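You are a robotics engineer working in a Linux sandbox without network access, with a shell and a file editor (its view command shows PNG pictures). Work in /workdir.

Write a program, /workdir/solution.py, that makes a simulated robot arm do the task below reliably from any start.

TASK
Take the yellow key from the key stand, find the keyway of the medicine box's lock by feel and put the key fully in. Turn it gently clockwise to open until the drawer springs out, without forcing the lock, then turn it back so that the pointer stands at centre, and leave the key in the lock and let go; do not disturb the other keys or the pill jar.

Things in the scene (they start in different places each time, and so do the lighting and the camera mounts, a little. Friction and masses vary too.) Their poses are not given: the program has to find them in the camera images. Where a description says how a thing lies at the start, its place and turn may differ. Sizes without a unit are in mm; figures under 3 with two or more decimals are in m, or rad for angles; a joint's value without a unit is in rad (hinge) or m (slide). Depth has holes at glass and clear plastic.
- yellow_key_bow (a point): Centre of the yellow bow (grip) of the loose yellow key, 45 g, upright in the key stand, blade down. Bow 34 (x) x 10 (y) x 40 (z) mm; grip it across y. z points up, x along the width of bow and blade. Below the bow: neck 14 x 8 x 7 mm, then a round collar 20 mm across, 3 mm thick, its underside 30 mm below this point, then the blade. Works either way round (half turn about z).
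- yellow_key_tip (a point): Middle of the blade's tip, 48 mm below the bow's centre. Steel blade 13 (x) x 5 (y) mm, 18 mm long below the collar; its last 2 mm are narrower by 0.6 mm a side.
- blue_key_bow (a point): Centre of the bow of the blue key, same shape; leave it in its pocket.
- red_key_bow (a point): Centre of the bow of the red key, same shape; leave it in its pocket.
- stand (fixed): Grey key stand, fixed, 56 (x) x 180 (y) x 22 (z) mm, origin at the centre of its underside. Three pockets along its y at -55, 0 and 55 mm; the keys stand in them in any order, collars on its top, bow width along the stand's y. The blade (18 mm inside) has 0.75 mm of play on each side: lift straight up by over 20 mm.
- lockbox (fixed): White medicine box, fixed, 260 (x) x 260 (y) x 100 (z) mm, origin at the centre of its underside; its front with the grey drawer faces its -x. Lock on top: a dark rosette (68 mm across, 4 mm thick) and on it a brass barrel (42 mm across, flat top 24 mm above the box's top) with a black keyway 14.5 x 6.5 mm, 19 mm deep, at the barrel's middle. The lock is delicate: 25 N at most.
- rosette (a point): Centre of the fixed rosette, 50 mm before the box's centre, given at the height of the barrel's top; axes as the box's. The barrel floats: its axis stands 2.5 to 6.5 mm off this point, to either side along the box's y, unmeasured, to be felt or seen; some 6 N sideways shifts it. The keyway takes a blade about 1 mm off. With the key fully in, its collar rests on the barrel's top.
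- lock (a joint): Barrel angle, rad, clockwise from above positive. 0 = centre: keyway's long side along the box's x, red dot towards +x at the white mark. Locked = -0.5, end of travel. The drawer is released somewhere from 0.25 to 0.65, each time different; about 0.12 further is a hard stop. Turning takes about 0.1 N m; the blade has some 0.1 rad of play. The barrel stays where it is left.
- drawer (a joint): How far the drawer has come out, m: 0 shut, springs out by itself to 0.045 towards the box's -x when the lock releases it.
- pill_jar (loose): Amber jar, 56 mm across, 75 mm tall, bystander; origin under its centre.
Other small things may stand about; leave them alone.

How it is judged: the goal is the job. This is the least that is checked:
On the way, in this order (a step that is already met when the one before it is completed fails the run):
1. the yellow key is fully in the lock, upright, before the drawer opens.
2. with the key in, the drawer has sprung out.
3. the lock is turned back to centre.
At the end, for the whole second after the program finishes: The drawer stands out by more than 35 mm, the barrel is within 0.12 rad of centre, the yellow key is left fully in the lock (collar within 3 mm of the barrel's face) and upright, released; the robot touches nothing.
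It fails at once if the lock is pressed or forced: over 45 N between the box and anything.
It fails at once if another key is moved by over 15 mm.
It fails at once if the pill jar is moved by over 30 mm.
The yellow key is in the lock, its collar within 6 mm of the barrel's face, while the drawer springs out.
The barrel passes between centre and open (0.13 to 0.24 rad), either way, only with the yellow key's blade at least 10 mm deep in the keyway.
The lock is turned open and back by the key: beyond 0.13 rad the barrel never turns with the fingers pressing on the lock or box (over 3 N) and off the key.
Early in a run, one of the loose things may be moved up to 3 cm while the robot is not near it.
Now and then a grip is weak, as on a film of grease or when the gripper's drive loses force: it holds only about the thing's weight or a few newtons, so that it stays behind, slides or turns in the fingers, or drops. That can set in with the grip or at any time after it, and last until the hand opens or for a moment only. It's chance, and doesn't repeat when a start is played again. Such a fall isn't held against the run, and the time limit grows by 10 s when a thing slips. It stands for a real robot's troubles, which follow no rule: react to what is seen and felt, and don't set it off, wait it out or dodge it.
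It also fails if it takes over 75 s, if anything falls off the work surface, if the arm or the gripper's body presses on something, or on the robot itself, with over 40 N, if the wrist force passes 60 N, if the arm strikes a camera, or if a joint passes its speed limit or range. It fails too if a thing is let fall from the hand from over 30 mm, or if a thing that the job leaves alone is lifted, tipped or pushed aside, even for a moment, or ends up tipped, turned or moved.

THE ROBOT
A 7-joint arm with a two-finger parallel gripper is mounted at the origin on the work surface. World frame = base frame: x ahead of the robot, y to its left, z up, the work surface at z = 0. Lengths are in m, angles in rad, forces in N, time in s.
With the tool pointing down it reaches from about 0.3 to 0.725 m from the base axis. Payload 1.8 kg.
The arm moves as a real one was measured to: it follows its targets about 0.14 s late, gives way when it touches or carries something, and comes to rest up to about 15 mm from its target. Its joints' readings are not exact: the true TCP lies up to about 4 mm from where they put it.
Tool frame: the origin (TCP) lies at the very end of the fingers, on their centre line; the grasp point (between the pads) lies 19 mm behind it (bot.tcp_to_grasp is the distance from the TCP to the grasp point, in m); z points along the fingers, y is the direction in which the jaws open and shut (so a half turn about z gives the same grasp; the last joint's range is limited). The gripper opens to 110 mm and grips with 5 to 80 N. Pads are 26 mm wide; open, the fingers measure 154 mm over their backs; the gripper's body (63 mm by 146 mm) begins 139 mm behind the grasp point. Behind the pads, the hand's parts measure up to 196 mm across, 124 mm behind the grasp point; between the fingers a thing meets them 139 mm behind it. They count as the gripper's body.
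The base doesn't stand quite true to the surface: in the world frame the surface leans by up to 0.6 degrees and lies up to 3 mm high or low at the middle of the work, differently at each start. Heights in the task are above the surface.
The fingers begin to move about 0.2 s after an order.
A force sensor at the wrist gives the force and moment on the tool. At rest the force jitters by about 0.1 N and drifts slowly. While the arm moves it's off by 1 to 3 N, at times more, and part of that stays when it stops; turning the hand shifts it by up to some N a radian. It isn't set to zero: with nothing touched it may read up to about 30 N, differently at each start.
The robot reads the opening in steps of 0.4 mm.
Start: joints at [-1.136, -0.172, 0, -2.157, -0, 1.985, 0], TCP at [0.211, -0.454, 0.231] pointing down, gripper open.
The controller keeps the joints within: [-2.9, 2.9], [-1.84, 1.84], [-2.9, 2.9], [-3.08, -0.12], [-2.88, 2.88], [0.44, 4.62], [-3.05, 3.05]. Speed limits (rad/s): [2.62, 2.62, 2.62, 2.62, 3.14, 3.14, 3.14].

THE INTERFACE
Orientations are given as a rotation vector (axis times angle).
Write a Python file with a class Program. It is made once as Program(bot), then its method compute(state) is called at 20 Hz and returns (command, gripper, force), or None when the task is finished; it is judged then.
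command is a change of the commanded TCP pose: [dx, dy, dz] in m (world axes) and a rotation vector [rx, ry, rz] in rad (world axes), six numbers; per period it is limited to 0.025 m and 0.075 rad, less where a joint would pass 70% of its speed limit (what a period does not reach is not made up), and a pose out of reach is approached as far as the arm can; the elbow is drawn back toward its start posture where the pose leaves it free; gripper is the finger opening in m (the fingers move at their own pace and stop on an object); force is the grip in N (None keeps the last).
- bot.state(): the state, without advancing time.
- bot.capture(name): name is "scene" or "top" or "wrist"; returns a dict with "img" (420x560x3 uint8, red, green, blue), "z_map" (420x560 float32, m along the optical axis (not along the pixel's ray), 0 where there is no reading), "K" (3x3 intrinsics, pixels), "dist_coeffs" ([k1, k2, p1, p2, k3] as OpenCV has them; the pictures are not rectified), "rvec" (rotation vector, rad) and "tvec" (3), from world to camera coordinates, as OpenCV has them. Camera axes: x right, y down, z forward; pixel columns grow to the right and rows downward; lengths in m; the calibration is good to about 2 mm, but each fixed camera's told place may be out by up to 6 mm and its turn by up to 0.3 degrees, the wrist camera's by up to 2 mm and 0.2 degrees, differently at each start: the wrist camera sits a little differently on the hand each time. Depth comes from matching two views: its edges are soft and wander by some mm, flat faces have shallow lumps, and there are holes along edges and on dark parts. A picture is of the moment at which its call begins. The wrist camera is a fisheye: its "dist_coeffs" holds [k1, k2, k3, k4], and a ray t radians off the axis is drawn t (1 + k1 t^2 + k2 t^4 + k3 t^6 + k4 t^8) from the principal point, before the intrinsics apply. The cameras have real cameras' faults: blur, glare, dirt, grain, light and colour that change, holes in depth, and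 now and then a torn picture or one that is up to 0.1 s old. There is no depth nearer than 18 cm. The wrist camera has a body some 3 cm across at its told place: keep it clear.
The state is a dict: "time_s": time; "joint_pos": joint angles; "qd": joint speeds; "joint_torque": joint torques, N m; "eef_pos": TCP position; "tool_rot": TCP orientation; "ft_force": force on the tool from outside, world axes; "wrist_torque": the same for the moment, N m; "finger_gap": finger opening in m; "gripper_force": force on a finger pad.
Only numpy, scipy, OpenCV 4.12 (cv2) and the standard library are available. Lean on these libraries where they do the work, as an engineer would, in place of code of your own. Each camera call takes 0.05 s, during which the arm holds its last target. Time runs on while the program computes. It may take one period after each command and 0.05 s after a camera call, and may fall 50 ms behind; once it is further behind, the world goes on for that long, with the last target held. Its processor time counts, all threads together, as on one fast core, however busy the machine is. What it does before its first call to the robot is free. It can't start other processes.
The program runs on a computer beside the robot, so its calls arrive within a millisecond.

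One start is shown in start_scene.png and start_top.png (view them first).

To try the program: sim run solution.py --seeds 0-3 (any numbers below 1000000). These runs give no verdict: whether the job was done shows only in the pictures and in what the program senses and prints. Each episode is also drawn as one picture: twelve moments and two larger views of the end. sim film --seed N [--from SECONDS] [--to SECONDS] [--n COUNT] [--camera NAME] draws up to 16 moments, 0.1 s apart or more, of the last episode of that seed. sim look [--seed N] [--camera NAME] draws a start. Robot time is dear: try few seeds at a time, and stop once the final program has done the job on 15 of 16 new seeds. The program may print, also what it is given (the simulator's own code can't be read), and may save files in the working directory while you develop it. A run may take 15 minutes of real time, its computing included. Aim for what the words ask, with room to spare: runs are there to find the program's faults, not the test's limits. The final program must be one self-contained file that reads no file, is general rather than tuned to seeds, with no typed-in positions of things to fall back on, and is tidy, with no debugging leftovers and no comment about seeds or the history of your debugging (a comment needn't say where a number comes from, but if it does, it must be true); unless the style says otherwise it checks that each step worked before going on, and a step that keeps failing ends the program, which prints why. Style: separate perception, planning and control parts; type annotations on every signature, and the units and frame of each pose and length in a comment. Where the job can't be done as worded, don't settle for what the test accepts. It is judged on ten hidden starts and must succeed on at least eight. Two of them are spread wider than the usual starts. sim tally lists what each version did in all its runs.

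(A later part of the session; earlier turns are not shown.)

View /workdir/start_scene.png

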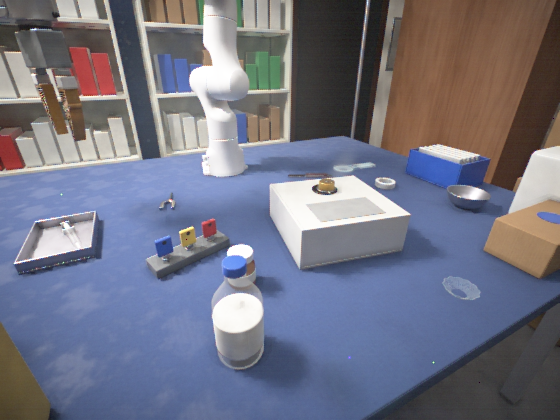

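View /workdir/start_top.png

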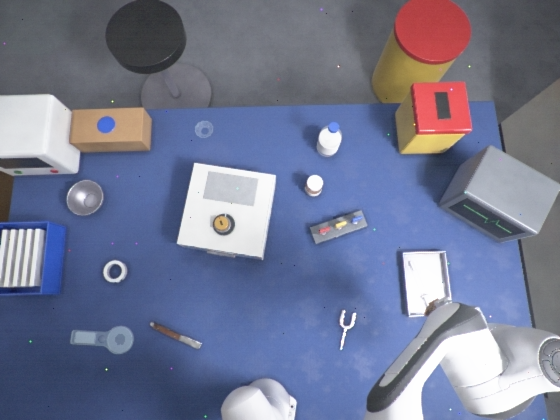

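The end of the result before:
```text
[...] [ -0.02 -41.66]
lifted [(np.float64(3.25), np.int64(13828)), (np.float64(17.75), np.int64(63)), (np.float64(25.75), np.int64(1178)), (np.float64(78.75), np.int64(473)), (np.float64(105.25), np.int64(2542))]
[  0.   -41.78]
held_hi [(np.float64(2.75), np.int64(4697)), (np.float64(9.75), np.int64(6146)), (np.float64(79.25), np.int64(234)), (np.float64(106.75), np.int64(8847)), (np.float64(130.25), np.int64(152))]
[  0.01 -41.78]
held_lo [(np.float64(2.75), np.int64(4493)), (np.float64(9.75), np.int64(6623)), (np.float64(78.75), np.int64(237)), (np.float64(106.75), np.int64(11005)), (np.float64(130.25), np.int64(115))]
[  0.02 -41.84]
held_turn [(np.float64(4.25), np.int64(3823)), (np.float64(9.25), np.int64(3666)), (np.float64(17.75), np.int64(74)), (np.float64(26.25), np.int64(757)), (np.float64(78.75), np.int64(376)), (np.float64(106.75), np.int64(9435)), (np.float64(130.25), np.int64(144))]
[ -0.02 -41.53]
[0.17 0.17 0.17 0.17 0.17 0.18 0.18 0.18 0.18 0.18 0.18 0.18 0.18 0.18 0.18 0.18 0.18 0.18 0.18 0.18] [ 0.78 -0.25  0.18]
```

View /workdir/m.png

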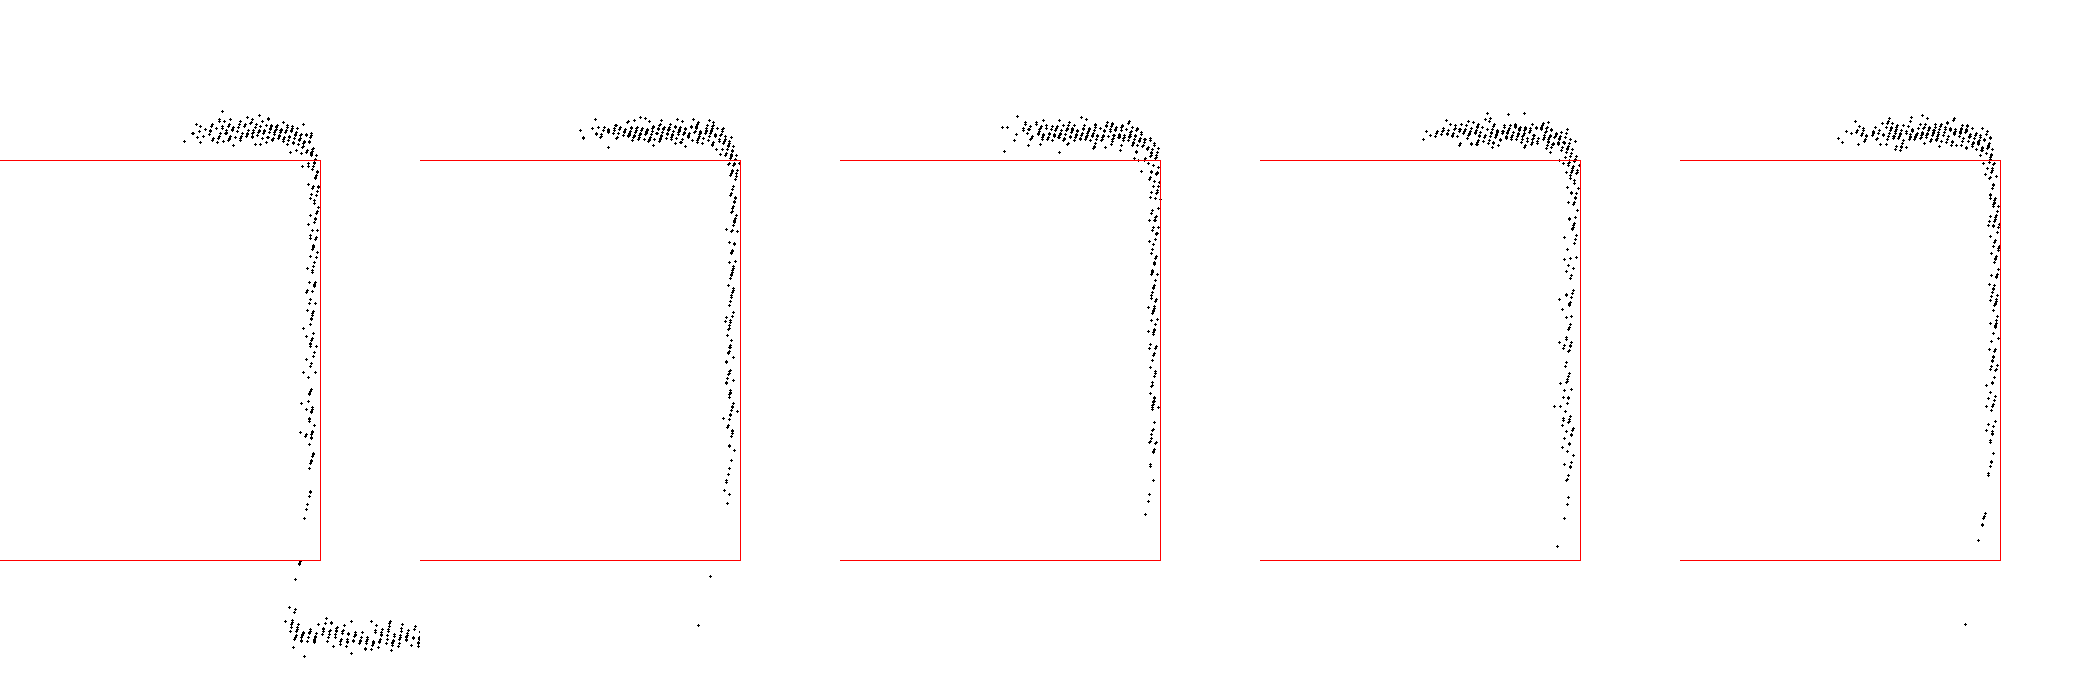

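```bash
cd /workdir; cat > solution.py <<'E'
"""Open the medicine box with the yellow key and leave the key in the centred lock.

Lengths are in m, angles in rad, forces in N, moments in N m, times in s.
Frames: "world" is the robot's base frame. "tool" has its origin at the TCP, z along the fingers
and y along the jaws' travel. A yaw is a turn about world z, counter-clockwise from above; a lock
angle is clockwise from above, 0 at centre.
"""
from __future__ import annotations

from dataclasses import dataclass
from typing import Any, Callable, Generator, Optional

import cv2
import numpy as np
from scipy.optimize import least_squares
from scipy.spatial.transform import Rotation

Array = np.ndarray
State = dict[str, Any]
Steps = Generator[None, None, Any]  # a routine that yields once per control period

PERIOD = 0.05  # s
UP = np.array([0.0, 0.0, 1.0])  # world

# Sizes of the things, m.
BOW_SIZE = (0.034, 0.010)  # along the key's x and y
BOW_HEIGHT = 0.040
BLADE_LENGTH = 0.018
KEY_LENGTH = 0.068  # top of the bow to tip of the blade
STAND_SIZE = (0.180, 0.056)
STAND_HEIGHT = 0.022
POCKET_PITCH = 0.055
BOX_SIZE = (0.260, 0.260)
BOX_HEIGHT = 0.100
BARREL_HEIGHT = 0.024  # above the box's top
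ROSETTE_OFFSET = 0.050  # from the box's centre towards its front
KEYWAY_SIZE = (0.0145, 0.0065)

# Lock angles, rad.
LOCKED = -0.5
EARLIEST_RELEASE = 0.25
LATEST_STOP = 0.77
BLADE_PLAY = 0.11  # of the blade in the keyway, to either side


class StepFailed(Exception):
    """A step did not work; the message says why."""


def wrap(angle: float, period: float = 2 * np.pi) -> float:
    """The equivalent angle nearest to zero, rad."""
    return (angle + period / 2) % period - period / 2


def heading(yaw: float) -> Array:
    """Horizontal unit vector at a yaw, world."""
    return np.array([np.cos(yaw), np.sin(yaw), 0.0])


@dataclass(frozen=True)
class Pose:
    """A frame: its origin (m) and orientation in a parent frame, named where it is used."""
    pos: Array
    rot: Rotation

    def __mul__(self, other: Pose) -> Pose:
        return Pose(self.to_parent(other.pos), self.rot * other.rot)

    def inv(self) -> Pose:
        return Pose(-self.rot.inv().apply(self.pos), self.rot.inv())

    def to_parent(self, points: Array) -> Array:
        return points @ self.rot.as_matrix().T + self.pos

    def to_local(self, points: Array) -> Array:
        return (points - self.pos) @ self.rot.as_matrix()

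    def moved(self, shift: Array) -> Pose:
        """Shifted by a vector (m) in the parent's axes."""
        return Pose(self.pos + shift, self.rot)

    def minus(self, other: Pose) -> Array:
        """Shift (m) and rotation vector (rad) from other to self, in the parent's axes."""
        return np.r_[self.pos - other.pos, (self.rot * other.rot.inv()).as_rotvec()]

    def plus(self, change: Array) -> Pose:
        """The reverse of minus."""
        return Pose(self.pos + change[:3], Rotation.from_rotvec(change[3:]) * self.rot)

    @property
    def yaw(self) -> float:
        x_axis = self.rot.as_matrix()[:, 0]
        return float(np.arctan2(x_axis[1], x_axis[0]))


def facing_up(pos: Array, yaw: float) -> Pose:
    """A world pose with z up."""
    return Pose(np.asarray(pos, float), Rotation.from_euler("z", yaw))


def facing_down(pos: Array, yaw: float) -> Pose:
    """A world pose with z down, as that of the tool or of a key's tip."""
    return Pose(np.asarray(pos, float), Rotation.from_euler("xz", [np.pi, yaw]))


# ======================================================================================
# Perception
# ======================================================================================

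@dataclass(frozen=True)
class Grid:
    """A square horizontal raster; columns run along its frame's x, rows along its y."""
    frame: Pose  # of the middle cell, world
    reach: float  # from the middle to an edge, m
    cell: float  # m

    @property
    def half(self) -> int:
        return round(self.reach / self.cell)

    def points(self) -> Array:
        """The cells' centres (rows, columns, 3), world, m."""
        ticks = np.arange(-self.half, self.half + 1) * self.cell
        x, y = np.meshgrid(ticks, ticks)
        return self.frame.to_parent(np.dstack([x, y, np.zeros_like(x)]))

    def average(self, points: Array, values: Array) -> Array:
        """Mean per cell of values given at world points (m); 0 in empty cells."""
        edges = (np.arange(-self.half, self.half + 2) - 0.5) * self.cell
        x, y, _ = self.frame.to_local(points).T
        total = np.histogram2d(y, x, [edges, edges], weights=values)[0]
        return total / np.maximum(np.histogram2d(y, x, [edges, edges])[0], 1)

    def find_rectangle(self, raster: Array, size: tuple[float, float], rim: float,
                       turns: Array) -> tuple[Pose, float]:
        """The rectangle (size and rim in m) that stands out most from its rim in a raster.

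        turns (rad) are those tried, relative to the grid. Returns its world pose, with x along
        size[0], and its contrast in the raster's unit.
        """
        half = int((np.hypot(*size) / 2 + 1.5 * rim) / self.cell) + 1
        x, y = np.meshgrid(*[np.arange(-half, half + 1) * self.cell] * 2)
        raster = raster.astype(np.float32)
        peaks = []
        for turn in turns:
            outside = np.maximum(abs(x * np.cos(turn) + y * np.sin(turn)) - size[0] / 2,
                                 abs(y * np.cos(turn) - x * np.sin(turn)) - size[1] / 2)
            body = np.clip(0.5 - outside / self.cell, 0, 1)
            ring = np.clip(0.5 - (outside - rim) / self.cell, 0, 1) - body
            response = cv2.filter2D(raster, -1, body / body.sum() - ring / ring.sum())
            _, contrast, _, cell = cv2.minMaxLoc(response)
            peaks.append((contrast, turn, cell))
        contrast, turn, cell = max(peaks)
        centre = np.r_[(np.array(cell) - self.half) * self.cell, 0.0]
        return self.frame * facing_up(centre, turn), contrast


@dataclass(frozen=True)
class View:
    """One colour and depth picture."""
    image: Array  # (rows, columns, RGB)
    depth: Array  # along the optical axis, m; 0 without a reading
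    rays: Array  # (rows, columns, 3), camera frame, scaled to z = 1
    camera: Pose  # world
    intrinsics: Array
    distortion: Array

    def cloud(self, camera: Optional[Pose] = None, stride: int = 1) -> Array:
        """Measured points (n, 3), m, in the world or in the parent frame of the given camera pose."""
        depth, rays = self.depth[::stride, ::stride], self.rays[::stride, ::stride]
        return (camera or self.camera).to_parent(rays[depth > 0] * depth[depth > 0, None])

    def cloud_colours(self) -> Array:
        """RGB of the points of the full cloud."""
        return self.image[self.depth > 0].astype(np.float32)

    def colours_at(self, points: Array) -> Array:
        """RGB at which world points (rows, columns, 3; m) are drawn."""
        local = self.camera.to_local(points).reshape(-1, 1, 3)
        project = cv2.fisheye.projectPoints if len(self.distortion) == 4 else cv2.projectPoints
        pixels = project(local, np.zeros(3), np.zeros(3), self.intrinsics, self.distortion)[0]
        pixels = pixels.reshape(*points.shape[:2], 2).astype(np.float32)
        return cv2.remap(self.image.astype(np.float32), pixels, None, cv2.INTER_LINEAR)


class Cameras:
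    """Takes views, and keeps the wrist camera's place on the hand."""

    def __init__(self, bot: Any) -> None:
        self._bot = bot
        self._rays: dict[str, Array] = {}
        self._trim = np.zeros(3)  # true minus told place of the wrist camera, in its own axes, m
        state = bot.state()
        tool = Pose(state["eef_pos"], Rotation.from_rotvec(state["tool_rot"]))
        self.mount = tool.inv() * self.view("wrist").camera  # wrist camera, tool frame

    def view(self, name: str) -> View:
        shot = self._bot.capture(name)
        intrinsics, distortion, depth = shot["K"], shot["dist_coeffs"], shot["z_map"]
        if name not in self._rays:
            pixels = np.indices(depth.shape, float)[::-1].reshape(2, -1).T[:, None].copy()
            undistort = cv2.fisheye.undistortPoints if len(distortion) == 4 else cv2.undistortPoints
            plane = undistort(pixels, intrinsics, distortion).reshape(*depth.shape, 2)
            self._rays[name] = np.dstack([plane, np.ones(depth.shape)])
        camera = Pose(shot["tvec"], Rotation.from_rotvec(shot["rvec"])).inv()
        if name == "wrist":
            camera = camera.moved(camera.rot.apply(self._trim))
        return View(shot["img"], depth, self._rays[name], camera, intrinsics, distortion)

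    def correct_mount(self, shift: Array) -> None:
        """Move the wrist camera's assumed place by a shift (tool frame, m)."""
        self._trim = self._trim + self.mount.rot.inv().apply(shift)
        self.mount = self.mount.moved(shift)


@dataclass(frozen=True)
class Layout:
    """Where things are, as seen from above: good to several mm."""
    rosette: Pose  # world, at the height of the barrel's top, axes as the box's
    key: Pose  # middle of the top of the yellow bow, world, x along its width


def yellowness(rgb: Array) -> Array:
    """Near 0 or below for grey, blue and red, up to 1 for pure yellow."""
    return (rgb[..., :2].min(axis=-1) - rgb[..., 2]) / (rgb.max(axis=-1) + 20.0)


def fit_surface(points: Array) -> Array:
    """(a, b, c) of the work surface z = a x + b y + c, from world points (m)."""
    plane = np.zeros(3)
    basis = np.c_[points[:, :2], np.ones(len(points))]
    for tolerance in (0.020, 0.010, 0.006):
        near = abs(points[:, 2] - basis @ plane) < tolerance
        plane = np.linalg.lstsq(basis[near], points[near, 2], rcond=None)[0]
    return plane


def find_layout(view: View) -> Layout:
    """Find the box and the stand by their shapes, and the yellow key by its colour."""
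    points, colours = view.cloud(), view.cloud_colours()
    radius = np.hypot(points[:, 0], points[:, 1])
    inside = (radius > 0.2) & (radius < 0.95) & (points[:, 0] > 0) & (abs(points[:, 2]) < 0.2)
    points, colours = points[inside], colours[inside]
    surface = fit_surface(points[::7])
    height = points[:, 2] - points[:, :2] @ surface[:2] - surface[2]

    def locate(size: tuple[float, float], low: float, high: float, period: float) -> Pose:
        """World pose on the surface of a block whose heights lie between low and high."""
        votes = np.where((height > low) & (height < high), 1.0, -1.0)
        grid = Grid(facing_up([0.5, 0.0, 0.0], 0.0), 0.55, 0.007)
        turns = np.arange(-period / 2, period / 2, 0.08)
        pose, _ = grid.find_rectangle(grid.average(points, votes), size, 0.02, turns)
        grid = Grid(pose, 0.75 * size[0] + 0.02, 0.003)
        turns = np.arange(-0.1, 0.1, 0.008)
        pose, contrast = grid.find_rectangle(grid.average(points, votes), size, 0.012, turns)
        if contrast < 0.6:
            raise StepFailed(f"no block of {size} m is seen from above")
        return pose.moved(UP * (pose.pos[:2] @ surface[:2] + surface[2]))

    def around(spot: Array, reach: float) -> Array:
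        return np.linalg.norm(points[:, :2] - spot[:2], axis=1) < reach

    box = locate(BOX_SIZE, BOX_HEIGHT - 0.015, BOX_HEIGHT + 0.035, np.pi / 2)
    rosettes = [facing_up(box.pos - ROSETTE_OFFSET * heading(yaw) + UP * (BOX_HEIGHT + BARREL_HEIGHT), yaw)
                for yaw in box.yaw + np.arange(-1, 3) * np.pi / 2]
    raised = height > BOX_HEIGHT + BARREL_HEIGHT / 2
    rosette = max(rosettes, key=lambda pose: np.sum(raised & around(pose.pos, 0.03)))

    stand = locate(STAND_SIZE, STAND_HEIGHT / 2, 0.085, np.pi)
    top = stand.pos + UP * (STAND_HEIGHT + KEY_LENGTH - BLADE_LENGTH)
    bows = [facing_up(top + n * POCKET_PITCH * heading(stand.yaw), stand.yaw) for n in (-1, 0, 1)]
    key = max(bows, key=lambda pose: np.percentile(
        yellowness(view.colours_at(Grid(pose, 0.02, 0.002).points())), 93))
    return Layout(rosette, key)


def find_keyway(view: View, guess: Pose) -> Pose:
    """World pose of the keyway's mouth, x along it and within 0.4 rad of the guess's."""
    points = view.cloud(stride=2)
    local = guess.to_local(points)
    radius = np.hypot(local[:, 0], local[:, 1])
    lid = points[(radius > 0.045) & (radius < 0.075) & (abs(local[:, 2] + BARREL_HEIGHT) < 0.015), 2]
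    face = points[(radius < 0.03) & (abs(local[:, 2]) < 0.012), 2]
    if len(face) < 100 and len(lid) < 100:
        raise StepFailed("the lock is not seen")
    level = np.median(face) if len(face) >= 100 else np.median(lid) + BARREL_HEIGHT
    pose = facing_up([*guess.pos[:2], level], guess.yaw)
    for reach, cell, turns in ((0.028, 0.0006, np.arange(-0.4, 0.41, 0.1)),
                               (0.012, 0.00015, np.arange(-0.1, 0.101, 0.0125))):
        grid = Grid(pose, reach, cell)
        brightness = view.colours_at(grid.points())[..., :2].mean(axis=-1)
        darkness = 1 - brightness / np.median(brightness)
        pose, contrast = grid.find_rectangle(darkness, KEYWAY_SIZE, 0.002, turns)
    if contrast < 0.1:
        raise StepFailed("the keyway is not seen")
    return pose


def find_standing_key(view: View, guess: Pose) -> Pose:
    """World pose of the top of the upright yellow bow, x along its width as near as the guess's."""
    points = view.cloud()
    local = guess.to_local(points)
    near = (abs(local[:, 0]) < 0.14) & (abs(local[:, 1]) < 0.025) & (abs(local[:, 2]) < 0.015)
    bow = points[near & (yellowness(view.cloud_colours()) > 0.15)]
    if len(bow) < 100:
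        raise StepFailed("the yellow key is not seen standing")
    level = np.percentile(bow[:, 2], 65)
    top = bow[abs(bow[:, 2] - level) < 0.003]
    grid = Grid(facing_up([*np.median(top[:, :2], axis=0), level], guess.yaw), 0.03, 0.0008)
    raster = grid.average(top, np.ones(len(top)))
    pose, contrast = grid.find_rectangle(raster, BOW_SIZE, 0.003, np.arange(-0.24, 0.25, 0.02))
    if contrast < 0.25:
        raise StepFailed("the yellow key's outline is not clear")
    return pose


def find_held_key(view: View, mount: Pose) -> Pose:
    """Pose of the blade's tip in the tool frame, z along the key towards the tip.

    The jaws fix y, roll and yaw. The rest comes from the bow's top and front edge, which the
    wrist camera sees through the slot between the fingers.
    """
    points = view.cloud(mount)
    slot = (abs(points[:, 1]) < 0.0025) & (abs(points[:, 0]) < 0.045) & (points[:, 2] < 0.03)
    profile = points[slot][:, [0, 2]]
    if len(profile) >= 40:
        profile = profile[profile[:, 1] < np.percentile(profile[:, 1], 10) + 0.8 * BOW_HEIGHT]
    if len(profile) < 40:
        raise StepFailed("the key is not seen in the fingers")

    def distances(fit: Array) -> Array:
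        """Of the points from the outline with its top's middle at x, z, and a pitch; m."""
        dx, dz = (profile - fit[:2]).T
        across = dx * np.cos(fit[2]) - dz * np.sin(fit[2])
        along = dx * np.sin(fit[2]) + dz * np.cos(fit[2])
        return np.where(along > 0.005, across - BOW_SIZE[0] / 2,
                        np.where(across < BOW_SIZE[0] / 2 - 0.004, 0.3 * along, 0.0))

    start = [np.percentile(profile[:, 0], 90) - BOW_SIZE[0] / 2, np.percentile(profile[:, 1], 20), 0.0]
    x, z, pitch = least_squares(distances, start, loss="soft_l1", f_scale=0.0004, x_scale=[1, 1, 30]).x
    top = Pose(np.array([x, 0.0, z]), Rotation.from_euler("y", pitch))
    return top.moved(top.rot.apply([0.0, 0.0, KEY_LENGTH]))


def find_lock_angle(view: View, barrel: Pose) -> float:
    """Lock angle shown by the red dot; barrel is the middle of its face, world, axes as the box's."""
    grid = Grid(barrel, 0.022, 0.0003)
    local = barrel.to_local(grid.points())
    angle, radius = -np.arctan2(local[..., 1], local[..., 0]), np.hypot(local[..., 0], local[..., 1])
    rgb = view.colours_at(grid.points())
    redness = cv2.GaussianBlur((rgb[..., 0] - rgb[..., 1]) / (rgb[..., 0] + 20.0), (0, 0), 2)
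    sector = (abs(angle) < 0.4) & (radius > 0.013) & (radius < 0.019)
    floor, peak = np.median(redness[sector]), redness[sector].max()
    if peak - floor < 0.08:
        raise StepFailed("the barrel's red dot is not seen near centre")
    return float(np.median(angle[sector & (redness > 0.3 * floor + 0.7 * peak)]))


def drawer_points(view: View, rosette: Pose) -> int:
    """Number of measured points where only a drawer that has come out can be."""
    x, y, z = rosette.to_local(view.cloud(stride=2)).T
    out = -x - (BOX_SIZE[0] / 2 - ROSETTE_OFFSET)
    height = z + BARREL_HEIGHT + BOX_HEIGHT
    return int(np.sum((out > 0.025) & (out < 0.055) & (abs(y) < 0.12) & (height > 0.02) & (height < 0.1)))


# ======================================================================================
# Control
# ======================================================================================

# Modified Denavit-Hartenberg table of the arm: a (m), d (m), alpha (rad).
LINKS = np.array([[0, 0.333, 0], [0, 0, -1], [0, 0.316, 1], [0.0825, 0, 1],
                  [-0.0825, 0.384, -1], [0, 0, 1], [0.088, 0.107, 1]]) * [1, 1, np.pi / 2]
# The arm gives way like springs at the joints and at the flange, against dry friction.
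JOINT_STIFFNESS = np.diag([40.0, 30.0, 50.0, 25.0, 35.0, 25.0, 10.0])  # N m / rad
FLANGE_STIFFNESS = np.diag([400.0, 400.0, 400.0, 15.0, 15.0, 15.0])  # N / m, N m / rad
JOINT_FRICTION = np.array([0.33, 1.25, 0.45, 1.0, 0.8, 0.36, 0.37])  # N m


def jacobians(joints: Array, tcp: Array) -> tuple[Array, Array]:
    """World Jacobians (6, 7) at the TCP (world, m) and at the flange."""
    frame, axes, origins = np.eye(4), [], []
    for (a, d, alpha), angle in zip(LINKS, joints):
        ca, sa, c, s = np.cos(alpha), np.sin(alpha), np.cos(angle), np.sin(angle)
        frame = frame @ [[c, -s, 0, a], [s * ca, c * ca, -sa, -d * sa],
                         [s * sa, c * sa, ca, d * ca], [0, 0, 0, 1]]
        axes.append(frame[:3, 2])
        origins.append(frame[:3, 3])
    at_tcp, at_flange = (np.hstack([np.cross(axes, point - np.array(origins)), axes]).T
                         for point in (tcp, origins[-1]))
    return at_tcp, at_flange


class Arm:
    """Makes the TCP follow a goal pose closely, and offers motions as routines."""

    def __init__(self, state: State) -> None:
        self.sense(state)
        self.goal = self.pose  # TCP, world
        self.opening = 0.07  # m
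        self.grip = 40.0  # N
        self.integrating = True  # off while the key is held by a slot, so that no force builds up
        self._commanded = self._last_goal = self._expected = self.pose  # TCP, world
        self._integral = np.zeros(7)  # joint offsets, rad
        self._wrench_zero = np.zeros(6)

    def sense(self, state: State) -> None:
        self.state = state
        self.pose = Pose(state["eef_pos"], Rotation.from_rotvec(state["tool_rot"]))  # TCP, world

    @property
    def wrench(self) -> Array:
        """Force and moment on the tool since the last tare, world axes."""
        return np.r_[self.state["ft_force"], self.state["wrist_torque"]] - self._wrench_zero

    def command(self) -> tuple[Array, float, float]:
        """This period's order: the goal, offset to cancel the joints' friction and sag."""
        jacobian, at_flange = jacobians(self.state["joint_pos"], self.pose.pos)
        inverse = np.linalg.pinv(jacobian)
        stiffness = at_flange.T @ FLANGE_STIFFNESS @ at_flange + JOINT_STIFFNESS

        error = np.clip(inverse @ self._expected.minus(self.pose), -0.01, 0.01)
        advance = 0.3 * self.goal.minus(self._expected)  # the arm's lag
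        goal_speed = inverse @ self.goal.minus(self._last_goal) / PERIOD
        speed_error = inverse @ (advance / PERIOD - jacobian @ self.state["qd"])
        self._expected, self._last_goal = self._expected.plus(advance), self.goal
        if self.integrating:
            self._integral = np.clip(self._integral + 0.14 * error, -0.06, 0.06)

        friction = 0.8 * JOINT_FRICTION * np.tanh((error + 0.15 * (goal_speed + speed_error)) / 0.0015)
        offset = jacobian @ (np.linalg.solve(stiffness, friction) + self._integral + 0.5 * error)
        change = self.goal.plus(offset).minus(self._commanded)
        change /= max(1.0, np.linalg.norm(change[:3]) / 0.024, np.linalg.norm(change[3:]) / 0.072)
        self._commanded = self._commanded.plus(change)
        return change, self.opening, self.grip

    def wait(self, duration: float) -> Steps:
        for _ in range(round(duration / PERIOD)):
            yield

    def tare(self) -> Steps:
        readings = []
        for _ in range(4):
            readings.append(self.wrench)
            yield
        self._wrench_zero = self._wrench_zero + np.mean(readings, axis=0)

    def move(self, target: Pose, speed: float = 0.25, stop: Callable[[], bool] = lambda: False) -> Steps:
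        """Glide straight to a TCP pose (world) at a mean speed (m/s); False if stopped early."""
        start, change = self.goal, target.minus(self.goal)
        distance, turn = np.linalg.norm(change[:3]), np.linalg.norm(change[3:])
        duration = max(distance / speed, np.sqrt(6 * distance / 1.0), turn / 0.85, np.sqrt(turn), PERIOD)
        for share in np.linspace(0, 1, int(np.ceil(duration / PERIOD)) + 1)[1:]:
            if stop():
                return False
            self.goal = start.plus(change * share**2 * (3 - 2 * share))
            yield
        return True

    def settle(self, tolerance: float = 0.001, patience: float = 1.5) -> Steps:
        """Wait until the TCP stays within a tolerance (m) of its goal, or for the patience (s)."""
        calm = 0
        for _ in range(round(patience / PERIOD)):
            error = self.goal.minus(self.pose)
            close = np.linalg.norm(error[:3]) < tolerance and np.linalg.norm(error[3:]) < 0.01
            calm = calm + 1 if close else 0
            if calm == 3:
                return
            yield

    def set_opening(self, opening: float) -> Steps:
        """Order an opening (m) and wait until the fingers have stopped."""
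        self.opening = opening
        yield from self.wait(0.35)
        for _ in range(20):
            before = self.state["finger_gap"]
            yield from self.wait(0.1)
            if abs(self.state["finger_gap"] - before) < 0.0005:
                return

    def press(self, force: float, speed: float) -> None:
        """For one period, lower the goal at up to a speed (m/s) until a force (N) pushes back."""
        step = np.clip(0.003 * (force - self.wrench[2]), -0.02, speed) * PERIOD
        height = max(self.goal.pos[2] - step, self.pose.pos[2] - 0.0015 - 0.2 * speed)
        self.goal = self.goal.moved(UP * (height - self.goal.pos[2]))

    def yield_sideways(self) -> None:
        """For one period, let the goal drift after the TCP and away from sideways force."""
        force = self.wrench[:2]
        shift = 0.15 * (self.pose.pos - self.goal.pos)[:2] + 5e-5 * (force - np.clip(force, -1.5, 1.5))
        self.goal = self.goal.moved(np.r_[shift, 0.0])


# ======================================================================================
# Planning
# ======================================================================================

TRAVEL_HEIGHT = 0.075  # of the TCP above the barrel's top, m
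LOOK_HEIGHT = 0.035  # of the TCP above the thing looked at, m
GRASP_DEPTH = 0.039  # of the TCP below the top of the bow, m
RELEASE_OPENING = 0.036  # m
FEEL_FORCE = 3.5  # N
SEAT_FORCE = 6.0  # N
TURN_LIMIT = 0.22  # N m


def spiral(length: float) -> Array:
    """Offset (world, m) after a path length (m) along a flat spiral with turns 1.2 mm apart."""
    growth = 0.0012 / (2 * np.pi)
    angle = np.sqrt(2 * length / growth)
    return growth * angle * heading(angle)


class Job:
    """The task's steps, each checked before the next."""

    layout: Layout
    keyway: Pose  # middle of its mouth before turning, world
    tip: Pose  # of the held key, tool frame

    def __init__(self, arm: Arm, cameras: Cameras) -> None:
        self.arm, self.cameras = arm, cameras

    def run(self) -> Steps:
        self.layout = self.observe("top", find_layout)
        yield from self.inspect_lock()
        yield from self.take_key()
        yield from self.insert_key()
        yield from self.turn_open()
        yield from self.turn_back()
        yield from self.let_go()

    def observe(self, camera: str, find: Callable[[View], Any]) -> Any:
        """Apply a finder to a new view; a bad picture gets two more tries."""
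        for _ in range(2):
            try:
                return find(self.cameras.view(camera))
            except StepFailed:
                continue
        return find(self.cameras.view(camera))

    def measure(self, find: Callable[[View], Pose]) -> Pose:
        """Median of a pose found in three wrist views."""
        poses = [self.observe("wrist", find) for _ in range(3)]
        return poses[0].plus(np.median([pose.minus(poses[0]) for pose in poses], axis=0))

    def travel(self, target: Pose) -> Steps:
        """Take the TCP to a world pose by way of the travel height."""
        arm, level = self.arm, self.layout.rosette.pos[2] + TRAVEL_HEIGHT
        if arm.goal.pos[2] < level - 0.005:
            yield from arm.move(arm.goal.moved(UP * (level - arm.goal.pos[2])))
        yield from arm.move(target.moved(UP * max(level - target.pos[2], 0.0)))
        yield from arm.move(target)

    def inspect_lock(self) -> Steps:
        """Measure the keyway from two yaws of the hand, which also shows how the camera is off."""
        arm, rosette = self.arm, self.layout.rosette
        guess = facing_up(rosette.pos, rosette.yaw - LOCKED)
        seen, turns = [], []
        yield from self.travel(facing_down(guess.pos + UP * LOOK_HEIGHT, guess.yaw - 1.3))
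        for yaw in (guess.yaw - 1.3, guess.yaw):
            yield from arm.move(facing_down(guess.pos + UP * LOOK_HEIGHT, yaw))
            yield from arm.settle()
            guess = self.measure(lambda view: find_keyway(view, guess))
            seen.append(guess)
            turns.append(arm.pose.rot.as_matrix()[:2, :2])
        shift = np.r_[np.linalg.solve(turns[0] - turns[1], (seen[1].pos - seen[0].pos)[:2]), 0.0]
        if np.linalg.norm(shift) > 0.006:
            raise StepFailed("two views of the keyway disagree")
        self.cameras.correct_mount(shift)
        self.keyway = guess.moved(arm.pose.rot.apply(shift))
        print("shift", shift * 1e3, "keyway", self.keyway.pos * 1e3, [s.yaw - rosette.yaw for s in seen], rosette.to_local(self.keyway.pos) * 1e3)  # DEV

    def take_key(self) -> Steps:
        arm, bow = self.arm, self.layout.key
        yaw = wrap(bow.yaw + np.pi / 2, np.pi) - np.pi / 2
        bow = facing_up(bow.pos, yaw)
        arm.opening = 0.05
        yield from self.travel(facing_down(bow.pos + UP * LOOK_HEIGHT, yaw))
        yield from arm.settle()
        bow = self.measure(lambda view: find_standing_key(view, bow))
        print("bow", bow.pos * 1e3, bow.yaw - yaw, (bow.pos - self.layout.key.pos) * 1e3)  # DEV
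        yield from self.grip_key(bow)
        yield from arm.move(arm.goal.moved(UP * 0.03), 0.05)
        arm.integrating = True

    def grip_key(self, bow: Pose) -> Steps:
        arm = self.arm
        arm.opening = RELEASE_OPENING
        yield from arm.move(facing_down(bow.pos - UP * GRASP_DEPTH, bow.yaw), 0.08)
        yield from arm.settle(0.0006)
        yield from arm.tare()
        arm.integrating = False
        yield from arm.set_opening(0.0)
        self.tip = self.measure(lambda view: find_held_key(view, self.cameras.mount))
        print("tip", self.tip.pos * 1e3, self.tip.rot.as_rotvec(), arm.wrench, arm.state["finger_gap"], arm.state["gripper_force"], arm.goal.minus(arm.pose) * 1e3)  # DEV

    def holding_tip_at(self, pos: Array, yaw: float) -> Pose:
        """TCP pose (world) that holds the key upright with its tip at a world point (m)."""
        return facing_down(pos, yaw) * self.tip.inv()

    def depth(self) -> float:
        """How far the blade's tip is below the barrel's face, m."""
        return float(self.keyway.pos[2] - (self.arm.pose * self.tip).pos[2])

    def insert_key(self) -> Steps:
        arm, keyway = self.arm, self.keyway
        yield from self.travel(self.holding_tip_at(keyway.pos + UP * 0.012, keyway.yaw))
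        self.tip = self.measure(lambda view: find_held_key(view, self.cameras.mount))
        print("tip", self.tip.pos * 1e3, self.tip.rot.as_rotvec(), arm.state["gripper_force"])  # DEV
        yield from arm.move(self.holding_tip_at(keyway.pos + UP * 0.004, keyway.yaw), 0.02)
        yield from arm.settle(0.0004)
        yield from arm.tare()
        searched, seated = 0.0, 0
        for _ in range(round(15 / PERIOD)):
            depth = self.depth()
            if depth < 0.003:
                arm.press(FEEL_FORCE, 0.008)
                if arm.wrench[2] > FEEL_FORCE / 2:
                    arm.goal = arm.goal.moved(spiral(searched + 0.0002) - spiral(searched))
                    searched += 0.0002
            else:
                arm.press(SEAT_FORCE, 0.015)
                arm.yield_sideways()
            seated = seated + 1 if depth > BLADE_LENGTH - 0.003 and arm.wrench[2] > 0.75 * SEAT_FORCE else 0
            if seated == 3:
                print("seated", depth * 1e3, searched * 1e3, ((arm.pose * self.tip).pos - keyway.pos) * 1e3, arm.wrench)  # DEV
                return
            yield
        raise StepFailed("the key does not go into the keyway")

    def key_angle(self) -> float:
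        """The held key's turn, counted as a lock angle."""
        return wrap(self.layout.rosette.yaw - (self.arm.pose * self.tip).yaw)

    def turn(self, rate: float) -> None:
        """For one period, turn the goal clockwise about the key's axis at a rate (rad/s)."""
        tip = self.arm.goal * self.tip
        self.arm.goal = tip.plus(np.r_[0, 0, 0, 0, 0, -rate * PERIOD]) * self.tip.inv()

    def turn_open(self) -> Steps:
        arm = self.arm
        arm.integrating = False
        arm.goal = arm.pose
        yield from arm.wait(0.2)
        yield from arm.tare()
        for n in range(round(15 / PERIOD)):
            angle = self.key_angle()
            if arm.wrench[5] > TURN_LIMIT or angle > LATEST_STOP + 0.25:
                break
            if angle > 0.2 and n % 3 == 0:
                print("drawer", round(angle, 3), arm.wrench.round(2), [drawer_points(self.cameras.view(c), self.layout.rosette) for c in ("wrist",)])  # DEV
            self.turn(0.35 if angle < EARLIEST_RELEASE else 0.15)
            yield
        print("stop", self.key_angle(), arm.wrench)  # DEV
        arm.goal = arm.pose
        yield
        print([drawer_points(self.cameras.view(c), self.layout.rosette) for c in ("wrist", "top", "scene")])  # DEV

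    def turn_back(self) -> Steps:
        arm = self.arm
        for _ in range(round(10 / PERIOD)):
            left = self.key_angle() + BLADE_PLAY
            if left < 0.01:
                break
            self.turn(-np.clip(2.0 * left, 0.05, 0.35))
            yield
        yield from arm.wait(0.3)
        barrel = facing_up(self.keyway.pos, self.layout.rosette.yaw)
        print("back", self.key_angle(), arm.wrench, self.observe("wrist", lambda view: find_lock_angle(view, barrel)))  # DEV

    def let_go(self) -> Steps:
        arm = self.arm
        yield from arm.set_opening(0.07)
        arm.integrating = True
        yield from arm.move(arm.goal.moved(UP * 0.08), 0.1)
        yield from arm.settle()
        barrel = facing_up(self.keyway.pos, self.layout.rosette.yaw)
        print([drawer_points(self.cameras.view(c), self.layout.rosette) for c in ("wrist", "top", "scene")])  # DEV
        print("end", self.observe("wrist", lambda view: find_lock_angle(view, barrel)))  # DEV


class Program:
    """Runs the job one period at a time."""

    def __init__(self, bot: Any) -> None:
        self.arm = Arm(bot.state())
        self.steps = Job(self.arm, Cameras(bot)).run()

    def compute(self, state: State) -> Optional[tuple[Array, float, float]]:
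        self.arm.sense(state)
        try:
            next(self.steps)
        except StopIteration:
            return None
        except StepFailed as failure:
            print(f"Stopped: {failure}.")
            return None
        return self.arm.command()
E
cat > hook.py <<'E'

import pickle as _pk, time as _tm, traceback as _tb
np.set_printoptions(precision=3,suppress=True,linewidth=200)
_Base=Program
class _Bot:
    def __init__(s,b): s.b=b;s.caps=[];s.tcp_to_grasp=b.tcp_to_grasp;s.owner=None
    def state(s): return s.b.state()
    def capture(s,n):
        c=s.b.capture(n);s.caps.append((n,s.owner.where(),s.owner.t,c));return c
class Program(_Base):
    def __init__(s,bot):
        s.t=0;s.b=_Bot(bot);s.b.owner=s;s.log=[];s.tag='';super().__init__(s.b)
    def where(s):
        import sys
        f=sys._getframe();o=[]
        while f: o.append(f.f_code.co_name);f=f.f_back
        return '/'.join(n for n in o[:o.index('compute') if 'compute' in o else 0][::-1] if n not in('where','capture','view','observe','<listcomp>','run'))
    def compute(s,st):
        s.t=st['time_s']
        try: r=super().compute(st)
        except Exception: _tb.print_exc();print(_tb.format_exc());r=None
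        g=s.steps;n=[]
        while g is not None and hasattr(g,'gi_code'): n.append(g.gi_code.co_name);g=g.gi_yieldfrom
        s.log.append(dict(st,goal=s.arm.goal.pos,grot=s.arm.goal.rot.as_rotvec(),cmd=s.arm._commanded.pos,w=s.arm.wrench,tag='/'.join(n[1:])))
        if r is None:
            gf=[(l['time_s'],l['gripper_force'],l['tag']) for l in s.log]
            for a,b in zip(gf,gf[1:]):
                if abs(a[1]-b[1])>8 and 'set_opening' not in b[2]: print('GRIP',round(b[0],2),round(a[1],1),round(b[1],1),b[2])
            f=f'/workdir/d/r{_tm.time_ns()//1000%10**10}.pkl';print(f,'t=',s.t);_pk.dump((s.log,s.b.caps),open(f,'wb'))
        return r
E
cat > mk.sh <<'E'
cat solution.py hook.py > dev.py
E
cat > an.py <<'E'
import pickle,glob,time,numpy as np
import solution as S
np.set_printoptions(precision=3,suppress=True,linewidth=200)
class B:
    def __init__(s,d,st):s.d=d;s.st=st
    def state(s):return s.st
    def capture(s,n):return s.d[n]
for f in sorted(glob.glob('d/start*')):
    d=pickle.load(open(f,'rb'))
    for i in(0,1):
        c=S.Cameras(B({n:d[n][i] for n in('top','wrist')},d['state']));t=time.process_time();L=S.find_layout(c.view('top'));print(L.rosette.pos,L.rosette.yaw,L.key.pos,L.key.yaw,time.process_time()-t)
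log,caps=pickle.load(open('d/ex1.pkl','rb'))
for n,(d,st) in caps.items():
    c=S.Cameras(B(d,st));v=c.view('wrist');t=time.process_time()
    if n[:4]=='lock':p=S.find_keyway(v,S.facing_up([.656,.056,.126],.21))
    elif n[:3]=='key':p=S.find_standing_key(v,S.facing_up([.488,-.087,.072],-1.5))
    else:p=S.find_held_key(v,c.mount)
    print(n,p.pos*1e3,p.rot.as_rotvec(),time.process_time()-t)
E
python3 an.py
```

```text
[0.44  0.173 0.128] 0.04260183660255143 [ 0.441 -0.222  0.076] -1.4467963267948962 3.203434625
[0.44  0.174 0.128] 0.026601836602551415 [ 0.441 -0.222  0.075] -1.4227963267948964 2.0807143530000003
[0.49  0.019 0.125] -0.22939816339744848 [ 0.536 -0.348  0.071] 1.273203673205106 2.41223352
[0.49  0.019 0.125] -0.23739816339744846 [ 0.536 -0.345  0.071] 1.2652036732051062 2.305142483000001
[0.494 0.271 0.126] 0.2586018366025514 [ 0.475 -0.211  0.073] 1.3132036732051062 2.310316269000001
[0.495 0.271 0.126] 0.27460183660255144 [ 0.475 -0.212  0.073] 1.3132036732051062 2.3179193819999995
[0.656 0.052 0.129] -0.28539816339744845 [ 0.488 -0.089  0.076] -1.4787963267948965 3.0149970239999995
[0.656 0.052 0.129] -0.28539816339744845 [ 0.488 -0.092  0.076] -1.4787963267948965 2.949441145999998
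[0.577 0.206 0.126] -0.2533981633974484 [ 0.44  -0.229  0.076] -1.3427963267948964 2.359351042
[0.577 0.205 0.126] -0.2453981633974485 [ 0.443 -0.231  0.076] -1.3427963267948964 2.148653661000001
[0.53  0.07  0.123] -0.1413981633974485 [ 0.525 -0.286  0.068] 1.3052036732051062 2.894066487
[0.529 0.07  0.123] -0.12539816339744847 [ 0.525 -0.286  0.068] 1.297203673205106 2.303390659999998
lock_hi [649.033  55.589 130.103] [0.   0.   0.21] 0.5213988649999948
lock_lo [649.745  55.127 130.188] [0.    0.    0.197] 0.5287019360000045
key_hi [483.047 -87.287  75.858] [ 0.    0.   -1.48] 0.5952347089999961
key_lo [482.503 -87.485  75.962] [ 0.    0.   -1.52] 0.6321661320000018
key_at [482.315 -88.597  75.011] [ 0.    0.   -1.46] 0.6089287080000005
closed [-49.758   0.     26.017] [ 0.    -0.473  0.   ] 0.10063045800000481
lifted [-1.707  0.    26.097] [ 0.    -0.017  0.   ] 0.07964254400000215
held_hi [-1.156  0.    26.223] [ 0.    -0.011  0.   ] 0.09439348699999783
held_lo [-2.555  0.    26.013] [ 0.   -0.03  0.  ] 0.09423426400000068
held_turn [-1.156  0.    26.236] [ 0.    -0.011  0.   ] 0.09578829400000188
```

```bash
cd /workdir; python3 - <<'E'
s=open('solution.py').read()
s=s.replace('''(abs(points[:, 0]) < 0.045) & (points[:, 2] < 0.03)
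    profile = points[slot][:, [0, 2]]
    if len(profile) >= 40:
        profile = profile[profile[:, 1] < np.percentile(profile[:, 1], 10) + 0.8 * BOW_HEIGHT]
''','''(abs(points[:, 0]) < 0.032) & (points[:, 2] < 0.03)
    profile = points[slot][:, [0, 2]]
    if len(profile) >= 40:
        profile = profile[profile[:, 1] < np.sort(profile[:, 1])[20] + 0.85 * BOW_HEIGHT]
''')
s=s.replace('PERIOD = 0.05  # s','cv2.setNumThreads(1)\n\nPERIOD = 0.05  # s')
open('solution.py','w').write(s)
E
OMP_NUM_THREADS=1 OPENBLAS_NUM_THREADS=1 python3 an.py | tail -13; sh mk.sh; sim run dev.py --seeds 1-2
```

```text
[0.577 0.205 0.126] -0.2453981633974485 [ 0.443 -0.231  0.076] -1.3427963267948964 1.7190307819999973
[0.53  0.07  0.123] -0.1413981633974485 [ 0.525 -0.286  0.068] 1.3052036732051062 1.861017511
[0.529 0.07  0.123] -0.12539816339744847 [ 0.525 -0.286  0.068] 1.297203673205106 1.9833355529999999
lock_hi [649.033  55.589 130.103] [0.   0.   0.21] 0.5152348269999969
lock_lo [649.745  55.127 130.188] [0.    0.    0.197] 0.4614008190000014
key_hi [483.047 -87.287  75.858] [ 0.    0.   -1.48] 0.27324867800000163
key_lo [482.503 -87.485  75.962] [ 0.    0.   -1.52] 0.3077800599999989
key_at [482.315 -88.597  75.011] [ 0.    0.   -1.46] 0.3017552259999974
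closed [-1.626  0.    25.98 ] [ 0.    -0.017  0.   ] 0.025547886000001796
lifted [-1.62   0.    26.112] [ 0.    -0.015  0.   ] 0.02617990199999909
held_hi [-1.096  0.    26.233] [ 0.   -0.01  0.  ] 0.02674587299999942
held_lo [-2.346  0.    26.052] [ 0.    -0.027  0.   ] 0.025766076000000027
held_turn [-1.161  0.    26.236] [ 0.    -0.011  0.   ] 0.03558756299999999
seed 1: stopped at 40.64 s: the program stopped with an error, or used up its computing time (40.64 s, 1.09 s of it while the program computed)
  peaks (forces smoothed over 0.04 s; joint_speed as a share of its limit): {'wrist_N': 5.61, 'joint_speed': 0.4}
  printed:
    Traceback (most recent call last):
      File "/workdir/dev.py", line 730, in compute
        f=f'/workdir/d/r{_tm.time_ns()//1000%10**10}.pkl';print(f,'t=',s.t);_pk.dump((s.log,s.b.caps),open(f,'wb'))
                                                                            ~~~~~~~~^^^^^^^^^^^^^^^^^^^^^^^^^^^^^^^
    OSError: [Errno 27] File too large
    shift [0.8   1.257 0.   ] keyway [495.194 267.941 125.342] [0.5000000000000001, 0.5000000000000001] [ 1.617 -1.914 -0.783]
    bow [ 476.991 -219.329   73.276] -0.04000000000000026 [ 1.665 -7.207  0.661]
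    tip [-0.249  0.    28.819] [ 0.    -0.008  0.   ] [-1.063  0.251  2.125  0.05   0.368  0.005] 0.008274 39.985060395399614 [-0.231 -0.233 -0.39  -1.04   0.479  0.442]
    tip [-0.23   0.    28.802] [ 0.    -0.012  0.   ] 39.98509610560177
    seated 18.00338394326423 0.0 [  0.865   0.094 -18.003] [-1.626 -0.767  5.331 -0.184  0.509  0.008]
    drawer 0.224 [ 1.03 -0.78 -1.15 -0.15 -0.13  0.16] [0]
    drawer 0.277 [ 0.5  -1.4  -1.35 -0.16 -0.22  0.16] [0]
    drawer 0.308 [ 1.44 -0.92 -1.44 -0.12 -0.25  0.14] [1]
    drawer 0.332 [ 1.03 -0.98 -1.92 -0.11 -0.28  0.16] [0]
    drawer 0.353 [ 1.29 -0.84 -1.88 -0.12 -0.31  0.18] [0]
    drawer 0.376 [ 1.09 -0.93 -2.01 -0.1  -0.35  0.18] [2]
    drawer 0.399 [ 1.42 -0.66 -2.33 -0.11 -0.36  0.15] [3]
    drawer 0.422 [ 1.78 -0.88 -2.29 -0.11 -0.39  0.17] [1]
    drawer 0.444 [ 1.39 -0.71 -2.44 -0.09 -0.41  0.2 ] [1]
    drawer 0.466 [ 1.86 -1.1  -2.97 -0.1  -0.45  0.2 ] [1]
    drawer 0.489 [ 1.38 -1.17 -2.88 -0.11 -0.46  0.16] [3]
    drawer 0.512 [ 1.42 -1.44 -2.46 -0.11 -0.49  0.15] [1]
    drawer 0.534 [ 1.98 -1.27 -2.78 -0.11 -0.51  0.18] [2]
    drawer 0.556 [ 1.51 -1.49 -2.53 -0.12 -0.52  0.2 ] [6]
    drawer 0.578 [ 1.59 -0.78 -3.01 -0.1  -0.5   0.18] [3]
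    drawer 0.602 [ 1.87 -1.25 -3.09 -0.11 -0.51  0.16] [3]
    drawer 0.624 [ 1.64 -1.04 -2.59 -0.12 -0.52  0.18] [8]
    drawer 0.646 [ 1.62 -1.09 -2.39 -0.12 -0.52  0.18] [3]
    drawer 0.669 [ 1.59 -1.68 -2.33 -0.12 -0.53  0.17] [7]
    drawer 0.692 [ 1.9  -0.84 -2.09 -0.08 -0.51  0.15] [6]
    drawer 0.716 [ 1.23 -1.42 -2.81 -0.08 -0.5   0.08] [9]
    drawer 0.741 [ 1.44 -1.16 -2.5   0.05 -0.5   0.02] [5]
    drawer 0.765 [ 0.96 -0.75 -2.4  -0.05 -0.47  0.05] [765]
    drawer 0.786 [ 1.31 -1.17 -2.66 -0.08 -0.49  0.09] [796]
    drawer 0.808 [ 1.2  -1.35 -2.78 -0.07 -0.47  0.11] [779]
    drawer 0.828 [ 1.84 -1.68 -2.6  -0.1  -0.5   0.18] [833]
    stop 0.8430978719860955 [ 1.421 -1.775 -2.304 -0.083 -0.487  0.228]
    [891, 122, 54]
    back -0.10692109602779887 [ 0.384 -0.834 -1.528 -0.274 -0.151 -0.065] 0.03477121576636691
    [456, 128, 50]
    end -0.018348108570492447
    /workdir/d/r8597132331.pkl t= 40.4417
seed 2: ran (31.3 s, 1.2 s of it while the program computed)
  peaks (forces smoothed over 0.04 s; joint_speed as a share of its limit): {'wrist_N': 5.13, 'joint_speed': 0.39}
  printed:
    shift [ 1.345 -0.689  0.   ] keyway [482.628  26.575 123.554] [0.48749999999999993, 0.4999999999999998] [-9.31   5.1   -1.653]
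    bow [ 526.794 -343.26    70.191] -0.039999999999999813 [-10.602   2.674  -0.895]
    tip [-0.506  0.    28.979] [ 0.    -0.011  0.   ] [ 0.304 -0.601  0.454 -0.033  0.06   0.001] 0.008274 39.99905705451965 [-0.182 -0.224 -0.383 -0.844  0.309  0.439]
    tip [ 0.123  0.    29.115] [ 0.    -0.001  0.   ] 39.9992036819458
    seated 18.103426382705887 0.0 [  0.974   0.346 -18.103] [-1.52  -0.027  5.983 -0.067  0.571  0.005]
    stop 0.15177904476902393 [-0.425 -0.982 -0.787 -0.204  0.036  0.225]
    [0, 3, 5]
    back -0.10890342260291552 [ 0.703 -0.373 -2.019 -0.008 -0.217  0.   ] -0.018865686021670578
    [6, 3, 0]
    end -0.05602097109526712
    /workdir/d/r8539836988.pkl t= 29.8
seed 1 drawn, picture: /workdir/pics/film_9_1.png
seed 2 drawn, picture: /workdir/pics/film_9_2.png
2 run
```

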